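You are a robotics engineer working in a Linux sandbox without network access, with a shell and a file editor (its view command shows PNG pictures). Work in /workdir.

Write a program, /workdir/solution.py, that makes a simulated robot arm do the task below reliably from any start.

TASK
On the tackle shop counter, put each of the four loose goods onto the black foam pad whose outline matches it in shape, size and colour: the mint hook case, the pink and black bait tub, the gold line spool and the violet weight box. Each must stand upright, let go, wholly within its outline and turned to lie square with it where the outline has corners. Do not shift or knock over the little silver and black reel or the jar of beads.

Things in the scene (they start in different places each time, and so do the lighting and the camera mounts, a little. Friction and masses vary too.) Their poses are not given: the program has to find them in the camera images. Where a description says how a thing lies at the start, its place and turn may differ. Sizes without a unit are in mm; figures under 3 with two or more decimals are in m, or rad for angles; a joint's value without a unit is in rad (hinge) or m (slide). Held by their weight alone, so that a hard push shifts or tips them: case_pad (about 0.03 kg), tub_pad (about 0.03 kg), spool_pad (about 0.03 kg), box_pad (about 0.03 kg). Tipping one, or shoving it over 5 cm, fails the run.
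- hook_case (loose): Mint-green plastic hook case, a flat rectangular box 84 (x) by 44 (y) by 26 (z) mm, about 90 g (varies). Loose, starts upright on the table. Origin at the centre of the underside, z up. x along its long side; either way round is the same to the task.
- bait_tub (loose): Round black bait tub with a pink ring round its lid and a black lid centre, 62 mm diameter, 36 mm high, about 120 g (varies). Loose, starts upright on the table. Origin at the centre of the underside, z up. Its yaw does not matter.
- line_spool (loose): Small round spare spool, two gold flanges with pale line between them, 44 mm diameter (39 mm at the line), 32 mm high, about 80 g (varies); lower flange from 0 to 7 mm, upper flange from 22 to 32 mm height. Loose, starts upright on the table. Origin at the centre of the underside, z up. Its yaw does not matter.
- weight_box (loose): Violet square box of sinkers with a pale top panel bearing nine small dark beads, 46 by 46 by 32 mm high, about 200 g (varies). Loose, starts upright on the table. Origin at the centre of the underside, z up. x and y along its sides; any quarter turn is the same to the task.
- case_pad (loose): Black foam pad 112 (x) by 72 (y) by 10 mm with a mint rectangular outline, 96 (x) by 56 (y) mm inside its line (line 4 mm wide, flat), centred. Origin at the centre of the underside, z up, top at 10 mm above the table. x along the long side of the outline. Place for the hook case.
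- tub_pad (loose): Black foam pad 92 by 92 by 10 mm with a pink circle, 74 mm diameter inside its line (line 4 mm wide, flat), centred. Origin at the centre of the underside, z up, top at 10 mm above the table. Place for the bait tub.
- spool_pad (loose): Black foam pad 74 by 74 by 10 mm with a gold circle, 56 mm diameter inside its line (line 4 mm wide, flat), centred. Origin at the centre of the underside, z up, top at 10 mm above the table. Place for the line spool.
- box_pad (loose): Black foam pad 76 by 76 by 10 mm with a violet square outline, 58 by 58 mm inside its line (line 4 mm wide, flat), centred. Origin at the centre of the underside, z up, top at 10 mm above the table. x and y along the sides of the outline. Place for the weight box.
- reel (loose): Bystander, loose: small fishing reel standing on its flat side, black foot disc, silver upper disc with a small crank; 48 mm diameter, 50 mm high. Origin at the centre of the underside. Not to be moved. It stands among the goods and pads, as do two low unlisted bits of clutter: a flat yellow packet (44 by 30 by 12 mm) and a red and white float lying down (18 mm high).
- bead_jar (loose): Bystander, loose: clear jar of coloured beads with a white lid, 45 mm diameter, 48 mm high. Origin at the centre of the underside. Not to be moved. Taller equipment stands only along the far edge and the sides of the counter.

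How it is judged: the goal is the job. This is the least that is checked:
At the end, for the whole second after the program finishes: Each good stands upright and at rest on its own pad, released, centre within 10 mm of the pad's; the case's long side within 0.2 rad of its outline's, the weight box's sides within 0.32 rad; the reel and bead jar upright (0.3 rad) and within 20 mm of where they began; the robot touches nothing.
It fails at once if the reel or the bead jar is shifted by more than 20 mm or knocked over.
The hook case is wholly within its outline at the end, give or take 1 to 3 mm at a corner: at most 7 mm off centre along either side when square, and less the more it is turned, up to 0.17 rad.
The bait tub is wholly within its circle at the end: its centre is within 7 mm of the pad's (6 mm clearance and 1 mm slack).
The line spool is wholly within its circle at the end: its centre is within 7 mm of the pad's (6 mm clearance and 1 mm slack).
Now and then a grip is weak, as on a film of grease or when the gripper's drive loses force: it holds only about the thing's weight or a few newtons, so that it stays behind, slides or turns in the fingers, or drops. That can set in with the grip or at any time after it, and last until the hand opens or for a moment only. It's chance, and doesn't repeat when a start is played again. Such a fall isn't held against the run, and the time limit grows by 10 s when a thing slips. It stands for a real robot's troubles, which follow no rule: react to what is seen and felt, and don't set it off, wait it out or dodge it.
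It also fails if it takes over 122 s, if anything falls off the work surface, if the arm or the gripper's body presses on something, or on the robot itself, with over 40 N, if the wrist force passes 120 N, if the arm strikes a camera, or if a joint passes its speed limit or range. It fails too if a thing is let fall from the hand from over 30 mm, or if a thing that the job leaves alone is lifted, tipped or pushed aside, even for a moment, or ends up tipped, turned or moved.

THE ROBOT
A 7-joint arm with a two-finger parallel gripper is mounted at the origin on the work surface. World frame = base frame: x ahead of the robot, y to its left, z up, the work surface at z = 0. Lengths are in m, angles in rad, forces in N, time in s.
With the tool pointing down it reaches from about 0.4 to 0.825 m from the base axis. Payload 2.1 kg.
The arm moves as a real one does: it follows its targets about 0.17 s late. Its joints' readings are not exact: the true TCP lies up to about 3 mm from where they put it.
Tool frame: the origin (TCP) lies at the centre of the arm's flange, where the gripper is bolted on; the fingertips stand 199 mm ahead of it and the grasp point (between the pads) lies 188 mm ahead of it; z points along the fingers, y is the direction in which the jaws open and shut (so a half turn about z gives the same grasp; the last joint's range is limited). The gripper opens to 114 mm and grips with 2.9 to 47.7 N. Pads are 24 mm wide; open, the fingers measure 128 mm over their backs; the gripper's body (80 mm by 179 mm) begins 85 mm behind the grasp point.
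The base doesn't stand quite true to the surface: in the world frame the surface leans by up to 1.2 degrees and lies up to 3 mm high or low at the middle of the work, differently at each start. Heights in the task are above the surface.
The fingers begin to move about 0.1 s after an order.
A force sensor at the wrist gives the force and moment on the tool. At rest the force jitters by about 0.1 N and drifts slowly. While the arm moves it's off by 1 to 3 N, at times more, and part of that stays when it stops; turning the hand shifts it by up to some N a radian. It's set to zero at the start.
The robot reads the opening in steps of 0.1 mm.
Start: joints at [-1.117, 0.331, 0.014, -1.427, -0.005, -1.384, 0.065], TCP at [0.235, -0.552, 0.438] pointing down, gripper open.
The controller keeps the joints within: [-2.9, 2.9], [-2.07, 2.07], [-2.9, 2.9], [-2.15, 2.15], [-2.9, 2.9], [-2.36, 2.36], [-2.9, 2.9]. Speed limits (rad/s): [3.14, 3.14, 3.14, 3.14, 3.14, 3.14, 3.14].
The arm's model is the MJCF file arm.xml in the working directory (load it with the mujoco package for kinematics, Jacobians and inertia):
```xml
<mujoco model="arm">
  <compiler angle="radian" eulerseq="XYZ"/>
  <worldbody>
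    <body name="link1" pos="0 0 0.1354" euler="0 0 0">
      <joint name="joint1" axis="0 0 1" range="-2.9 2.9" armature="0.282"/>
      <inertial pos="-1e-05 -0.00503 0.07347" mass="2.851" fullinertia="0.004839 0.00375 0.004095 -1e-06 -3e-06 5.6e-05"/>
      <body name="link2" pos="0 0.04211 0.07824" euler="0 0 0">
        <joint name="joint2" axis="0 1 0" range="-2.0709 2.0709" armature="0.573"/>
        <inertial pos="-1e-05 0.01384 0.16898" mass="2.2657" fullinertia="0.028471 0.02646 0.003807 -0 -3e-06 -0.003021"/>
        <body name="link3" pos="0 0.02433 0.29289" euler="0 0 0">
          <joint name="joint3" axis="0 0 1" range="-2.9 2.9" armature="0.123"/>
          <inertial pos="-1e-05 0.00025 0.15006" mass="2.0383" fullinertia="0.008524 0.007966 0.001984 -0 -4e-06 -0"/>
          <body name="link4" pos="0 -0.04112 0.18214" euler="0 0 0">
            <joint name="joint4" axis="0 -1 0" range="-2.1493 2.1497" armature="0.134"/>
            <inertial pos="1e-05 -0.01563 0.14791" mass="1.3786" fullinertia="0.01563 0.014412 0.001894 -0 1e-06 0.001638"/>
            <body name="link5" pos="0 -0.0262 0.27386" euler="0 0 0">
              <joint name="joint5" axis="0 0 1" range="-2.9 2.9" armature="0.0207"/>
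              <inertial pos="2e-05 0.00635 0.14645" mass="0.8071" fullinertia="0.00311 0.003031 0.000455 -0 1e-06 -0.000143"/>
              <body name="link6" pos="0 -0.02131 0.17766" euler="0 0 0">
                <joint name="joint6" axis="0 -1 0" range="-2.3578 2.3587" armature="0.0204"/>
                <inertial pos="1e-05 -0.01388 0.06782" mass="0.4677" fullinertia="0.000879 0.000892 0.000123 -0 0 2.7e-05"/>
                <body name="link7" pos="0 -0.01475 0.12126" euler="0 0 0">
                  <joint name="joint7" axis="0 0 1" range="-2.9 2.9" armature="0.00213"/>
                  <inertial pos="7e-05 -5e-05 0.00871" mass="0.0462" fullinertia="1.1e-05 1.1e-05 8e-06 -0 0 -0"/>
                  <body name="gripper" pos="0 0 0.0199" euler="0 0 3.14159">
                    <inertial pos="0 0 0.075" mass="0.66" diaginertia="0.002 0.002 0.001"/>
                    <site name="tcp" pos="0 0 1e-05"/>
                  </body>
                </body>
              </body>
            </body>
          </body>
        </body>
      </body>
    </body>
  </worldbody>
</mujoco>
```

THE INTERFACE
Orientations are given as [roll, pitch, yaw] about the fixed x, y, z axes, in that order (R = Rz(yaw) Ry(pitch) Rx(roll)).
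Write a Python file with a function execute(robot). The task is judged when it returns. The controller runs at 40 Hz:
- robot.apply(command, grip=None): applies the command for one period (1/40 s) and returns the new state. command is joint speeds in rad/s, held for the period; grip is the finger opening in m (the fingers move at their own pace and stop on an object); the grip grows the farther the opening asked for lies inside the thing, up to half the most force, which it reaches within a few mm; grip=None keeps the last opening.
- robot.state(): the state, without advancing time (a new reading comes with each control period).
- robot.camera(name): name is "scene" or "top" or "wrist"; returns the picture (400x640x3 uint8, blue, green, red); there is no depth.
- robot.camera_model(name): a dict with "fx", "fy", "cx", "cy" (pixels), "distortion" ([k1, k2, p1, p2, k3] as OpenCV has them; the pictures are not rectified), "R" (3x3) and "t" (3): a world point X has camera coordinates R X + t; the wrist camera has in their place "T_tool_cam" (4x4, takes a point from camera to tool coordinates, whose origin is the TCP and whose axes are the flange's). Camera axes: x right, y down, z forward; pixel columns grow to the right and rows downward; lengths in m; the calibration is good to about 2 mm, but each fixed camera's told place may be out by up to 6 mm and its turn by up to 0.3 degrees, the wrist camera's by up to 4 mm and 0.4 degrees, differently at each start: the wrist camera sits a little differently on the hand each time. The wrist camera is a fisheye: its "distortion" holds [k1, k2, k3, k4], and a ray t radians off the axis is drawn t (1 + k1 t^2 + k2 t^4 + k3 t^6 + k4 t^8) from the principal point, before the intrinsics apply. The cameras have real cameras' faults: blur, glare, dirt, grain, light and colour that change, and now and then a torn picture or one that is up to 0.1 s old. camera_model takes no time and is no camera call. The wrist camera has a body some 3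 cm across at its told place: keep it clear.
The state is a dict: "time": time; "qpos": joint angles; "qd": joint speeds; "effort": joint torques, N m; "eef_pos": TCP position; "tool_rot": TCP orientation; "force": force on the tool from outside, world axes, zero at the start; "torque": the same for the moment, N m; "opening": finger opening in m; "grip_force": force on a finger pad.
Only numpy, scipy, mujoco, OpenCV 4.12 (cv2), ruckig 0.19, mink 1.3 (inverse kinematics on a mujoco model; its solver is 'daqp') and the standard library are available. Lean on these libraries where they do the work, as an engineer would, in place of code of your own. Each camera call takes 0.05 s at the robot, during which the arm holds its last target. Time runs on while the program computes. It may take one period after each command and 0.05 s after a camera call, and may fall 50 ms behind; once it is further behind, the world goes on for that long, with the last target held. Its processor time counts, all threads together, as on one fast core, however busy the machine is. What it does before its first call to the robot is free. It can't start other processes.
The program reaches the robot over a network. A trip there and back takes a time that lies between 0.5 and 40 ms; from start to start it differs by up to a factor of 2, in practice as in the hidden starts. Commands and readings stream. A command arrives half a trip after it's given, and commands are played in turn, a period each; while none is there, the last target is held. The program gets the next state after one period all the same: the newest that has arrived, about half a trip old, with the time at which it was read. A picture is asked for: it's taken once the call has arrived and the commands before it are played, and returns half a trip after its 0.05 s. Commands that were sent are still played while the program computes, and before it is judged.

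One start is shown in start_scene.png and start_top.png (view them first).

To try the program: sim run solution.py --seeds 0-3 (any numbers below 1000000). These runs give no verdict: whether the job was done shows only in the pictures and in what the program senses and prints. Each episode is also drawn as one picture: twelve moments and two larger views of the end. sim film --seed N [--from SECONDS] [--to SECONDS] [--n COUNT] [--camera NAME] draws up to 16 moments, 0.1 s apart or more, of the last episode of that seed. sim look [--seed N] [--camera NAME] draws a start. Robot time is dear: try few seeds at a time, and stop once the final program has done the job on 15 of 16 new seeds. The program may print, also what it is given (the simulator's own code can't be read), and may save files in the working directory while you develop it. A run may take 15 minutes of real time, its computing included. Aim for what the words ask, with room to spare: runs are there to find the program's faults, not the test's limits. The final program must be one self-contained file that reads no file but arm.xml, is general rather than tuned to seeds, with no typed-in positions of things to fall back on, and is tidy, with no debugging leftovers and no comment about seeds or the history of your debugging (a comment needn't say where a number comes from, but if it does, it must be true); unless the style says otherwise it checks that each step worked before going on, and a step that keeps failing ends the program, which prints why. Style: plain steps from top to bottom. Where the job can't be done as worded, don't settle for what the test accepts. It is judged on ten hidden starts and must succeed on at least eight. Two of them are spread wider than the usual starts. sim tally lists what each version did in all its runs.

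View /workdir/start_scene.png

View /workdir/start_top.png

```bash
cd /workdir; ls -la; sim --help; nproc; python -V
```

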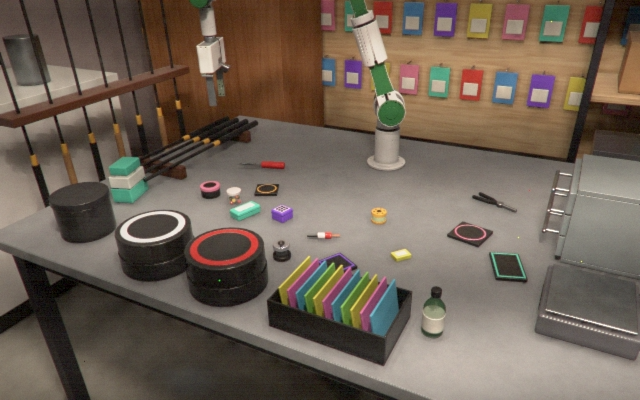

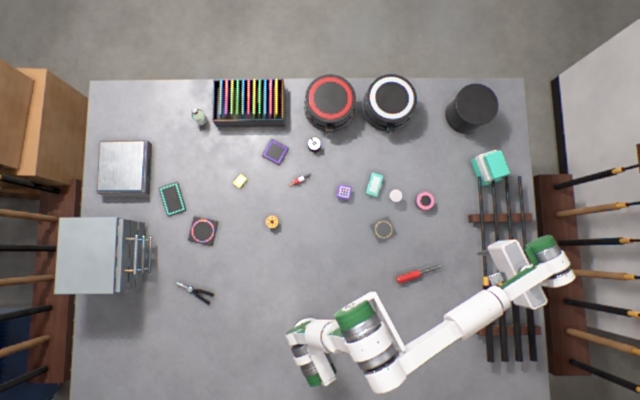

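```text
total 684
drwxr-xr-x  3 agent agent   4096 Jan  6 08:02 .
drwxr-xr-x 23 root  root    4096 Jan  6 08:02 ..
-rw-r--r--  1 agent agent   2406 Jan  1  1970 arm.xml
drwxr-xr-x  2 agent agent   4096 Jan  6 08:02 pics
-rw-r--r--  1 agent agent 391681 Jan  1  1970 start_scene.png
-rw-r--r--  1 agent agent 286816 Jan  1  1970 start_top.png
usage: sim [-h] {run,look,film,tally} ...

positional arguments:
  {run,look,film,tally}

options:
  -h, --help            show this help message and exit
4
Python 3.13.15
```

```bash
cd /workdir; sim run --help; sim look --help; sim film --help; sim tally; ls pics
cat > probe.py <<'E'
import numpy as np, cv2, pickle, time
def execute(robot):
    print(robot.state())
    d={}
    for n in ['scene','top','wrist']:
        print(n, robot.camera_model(n)); d[n]=(robot.camera_model(n),robot.camera(n))
    print([a for a in dir(robot) if not a.startswith('_')])
    cv2.imwrite('w0.png',d['wrist'][1])
    pickle.dump(d,open('p0.pkl','wb'))
E
sim run probe.py --seeds 0
```

```text
usage: sim run [-h] [--seeds SEEDS] [--film] program

positional arguments:
  program

options:
  -h, --help     show this help message and exit
  --seeds SEEDS
  --film
usage: sim look [-h] [--seed SEED] [--camera CAMERA]

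options:
  -h, --help       show this help message and exit
  --seed SEED
  --camera CAMERA
usage: sim film [-h] [--seed SEED] [--from START] [--to STOP] [--n N]
                [--camera CAMERA]

options:
  -h, --help       show this help message and exit
  --seed SEED
  --from START
  --to STOP
  --n N
  --camera CAMERA
no runs yet
seed 0: ran (1.45 s)
  peaks (forces smoothed over 0.04 s; joint_speed as a share of its limit): {'wrist_N': 0.22, 'joint_speed': 0.0}
  printed:
    {'time': 0.0, 'qpos': array([-1.11581356e+00,  3.30598754e-01,  1.72738837e-02, -1.43148223e+00,
           -6.22362168e-05, -1.38358779e+00,  6.59957250e-02]), 'qd': array([-0.00104736, -0.00074011, -0.00095664, -0.00035791,  0.00348956,
            0.00091198, -0.00199788]), 'effort': array([-1.27234601e-01, -2.37603904e+01, -9.47689949e-01,  1.00832281e+01,
           -4.41263627e-01, -2.86435613e-01,  3.69303023e-03]), 'eef_pos': array([ 0.23748589, -0.55013174,  0.43538066]), 'tool_rot': array([-3.13632455,  0.00438716, -1.16543608]), 'force': array([0., 0., 0.]), 'torque': array([-0.00163569, -0.00105802, -0.00246033]), 'grip_force': 0.0, 'opening': 0.113526}
    scene {'fx': 493.22222222222223, 'fy': 493.22222222222223, 'cx': 314.9444444444444, 'cy': 219.16666666666666, 'distortion': array([0.0107, 0.    , 0.    , 0.    , 0.    ]), 'R': array([[-0.46142387,  0.88698929,  0.01838484],
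           [ 0.44558596,  0.24961979, -0.85973432],
           [-0.76716436, -0.38850991, -0.51041051]]), 't': array([ 0.22754346, -0.19179775,  1.8022356 ])}
    top {'fx': 393.66, 'fy': 392.64, 'cx': 311.07, 'cy': 201.75, 'distortion': array([-0.05142,  0.05377, -0.00019,  0.00067, -0.01749]), 'R': array([[-0.00733013, -0.99992432, -0.00988089],
           [-0.99080357,  0.00859763, -0.13503471],
           [ 0.13510945,  0.0088002 , -0.9907916 ]]), 't': array([-0.0138746 ,  0.50800539,  1.36522937])}
    wrist {'fx': 298.97600000000006, 'fy': 299.072, 'cx': 319.93600000000004, 'cy': 192.49200000000002, 'distortion': array([-0.02246, -0.0009 ,  0.0005 , -0.00083]), 'T_tool_cam': array([[ 1.35761994e-03, -9.71449270e-01, -2.37243490e-01,
             7.01782625e-02],
           [ 9.99998516e-01,  1.57043126e-03, -7.08033661e-04,
            -1.87759539e-02],
           [ 1.06039338e-03, -2.37242176e-01,  9.71449960e-01,
             1.95361727e-02],
           [ 0.00000000e+00,  0.00000000e+00,  0.00000000e+00,
             1.00000000e+00]])}
    ['PlanningError', 'apply', 'camera', 'camera_model', 'state']
1 run
```

```bash
cd /workdir; ls pics; for s in 1 2 3 4 5 6 7 8; do sim look --seed $s --camera top; done; ls pics; sim tally
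```

View /workdir/w0.png

```text
picture: /workdir/pics/look_1.png
picture: /workdir/pics/look_2.png
picture: /workdir/pics/look_3.png
picture: /workdir/pics/look_4.png
picture: /workdir/pics/look_5.png
picture: /workdir/pics/look_6.png
picture: /workdir/pics/look_7.png
picture: /workdir/pics/look_8.png
look_1.png
look_2.png
look_3.png
look_4.png
look_5.png
look_6.png
look_7.png
look_8.png
version 1, probe.py: 1 runs, on seeds 0; peak wrist force 0 N, highest fall 0 mm, largest shift of a thing to be left alone 0 mm
The program as it stands hasn't run.
```

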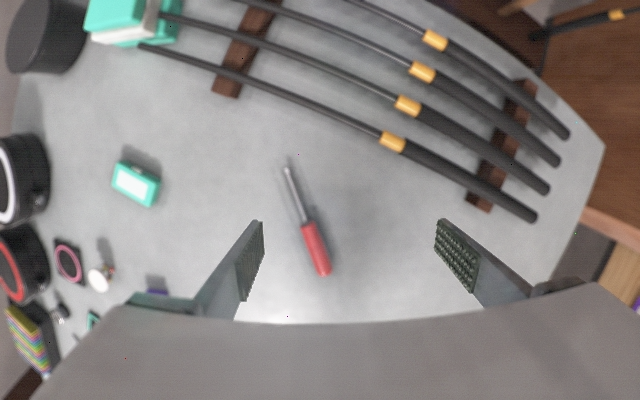

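```bash
cd /workdir; python -c "
import cv2,numpy as np
im=[cv2.imread(f'pics/look_{s}.png') for s in range(1,9)]
print(im[0].shape)
im=[cv2.resize(i[50:330,100:540],None,fx=2,fy=2,interpolation=cv2.INTER_CUBIC) for i in im]
cv2.imwrite('m1.png',np.vstack([np.hstack(im[0:2]),np.hstack(im[2:4])]))
cv2.imwrite('m2.png',np.vstack([np.hstack(im[4:6]),np.hstack(im[6:8])]))
"
```

View /workdir/m1.png

View /workdir/m2.png

```text
(400, 640, 3)
```

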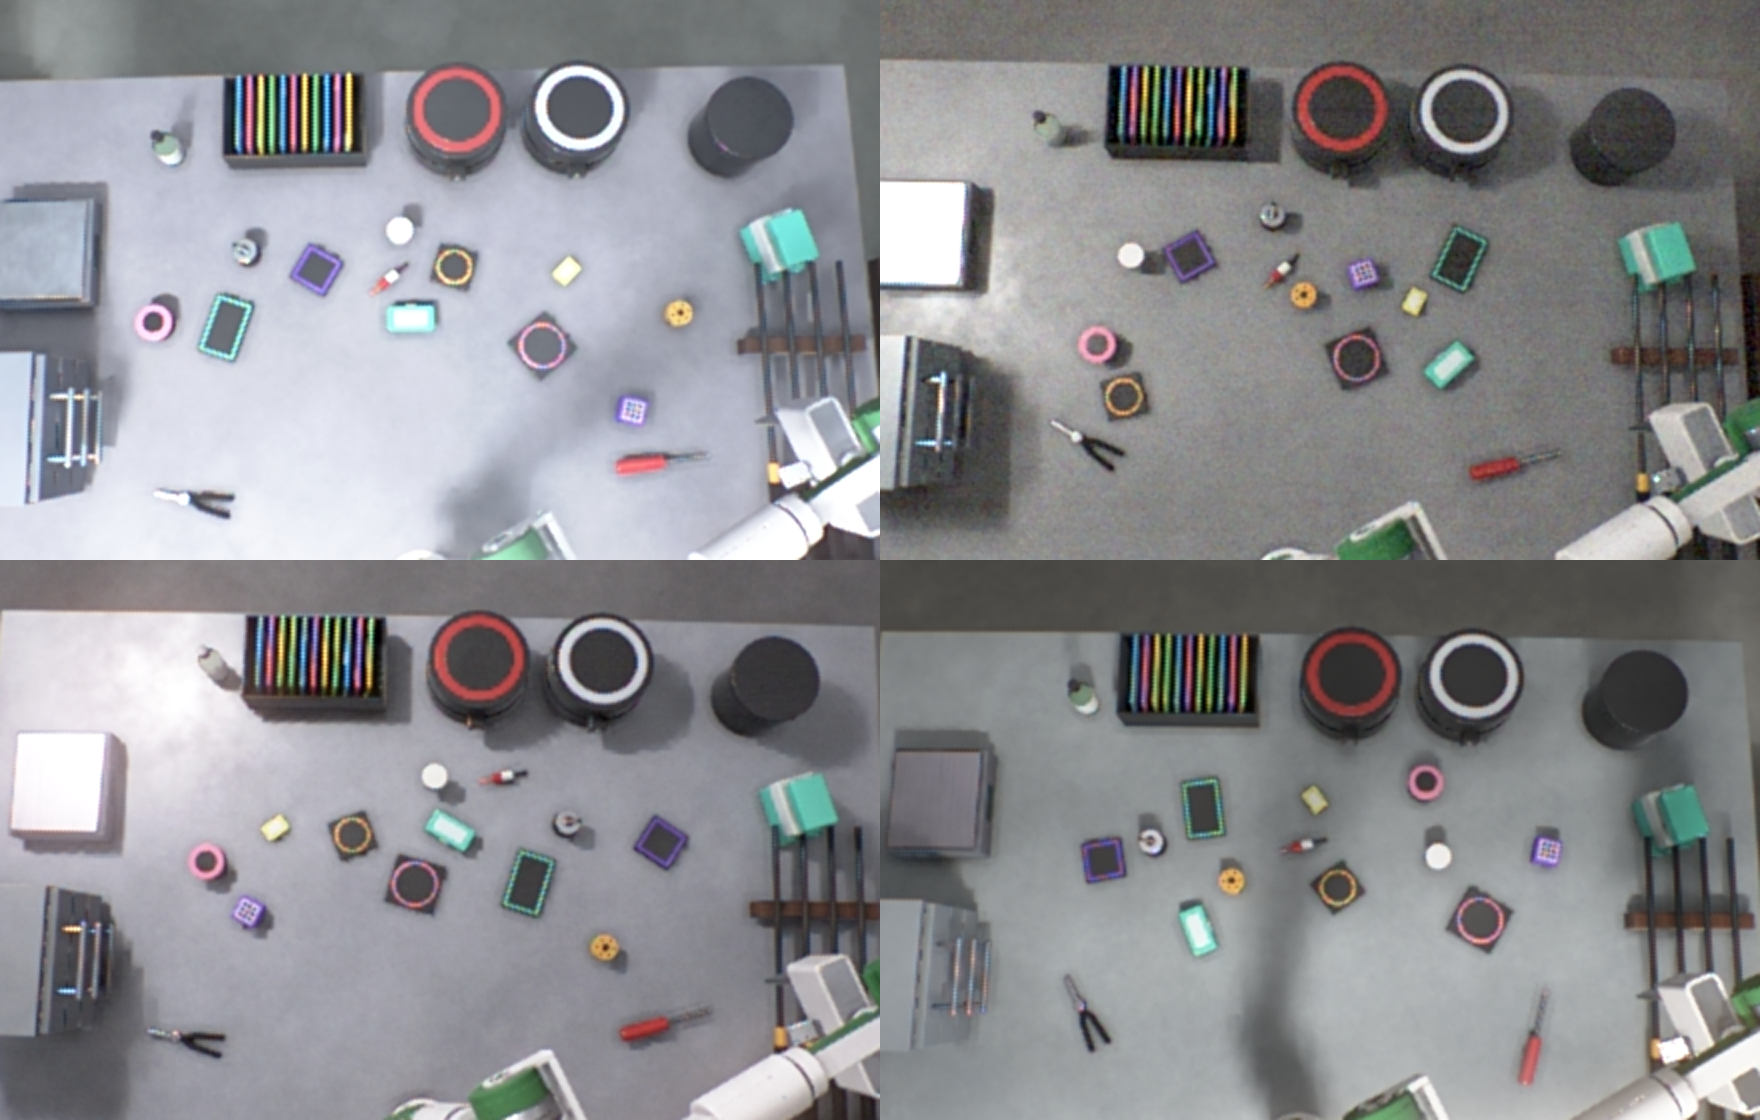

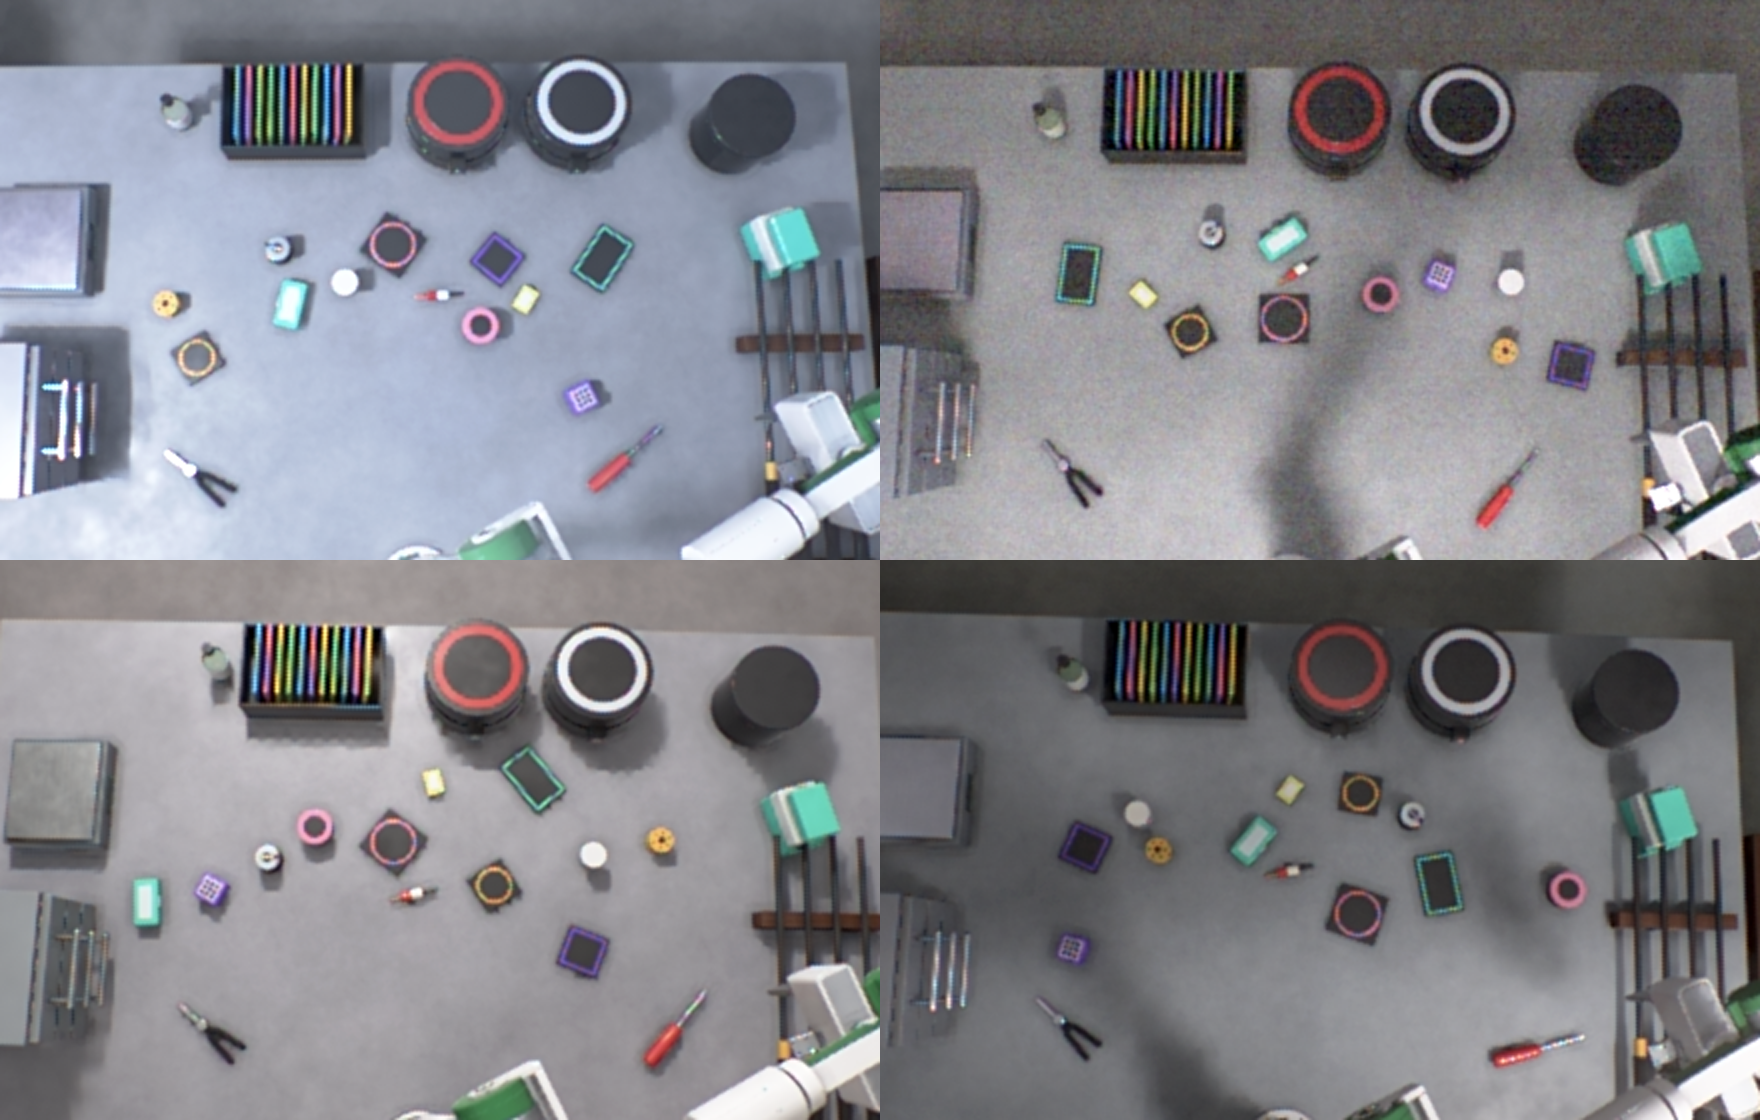

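```bash
cd /workdir; mkdir -p dev/top; for s in 0 $(seq 9 48); do sim look --seed $s --camera top >/dev/null; done; mv pics/look_*.png dev/top/; ls dev/top | wc -l
sim look --seed 0 --camera scene
python -c "
import cv2,pickle,numpy as np
d=pickle.load(open('p0.pkl','rb'))
a=cv2.resize(d['top'][1][100:300,140:500],None,fx=4,fy=4,interpolation=cv2.INTER_CUBIC)
b=cv2.resize(d['scene'][1][120:380,0:640],None,fx=2.25,fy=2.25,interpolation=cv2.INTER_CUBIC)
cv2.imwrite('m1.png',np.vstack([a,b]))"
```

View /workdir/m1.png

```text
49
picture: /workdir/pics/look_50.png
```

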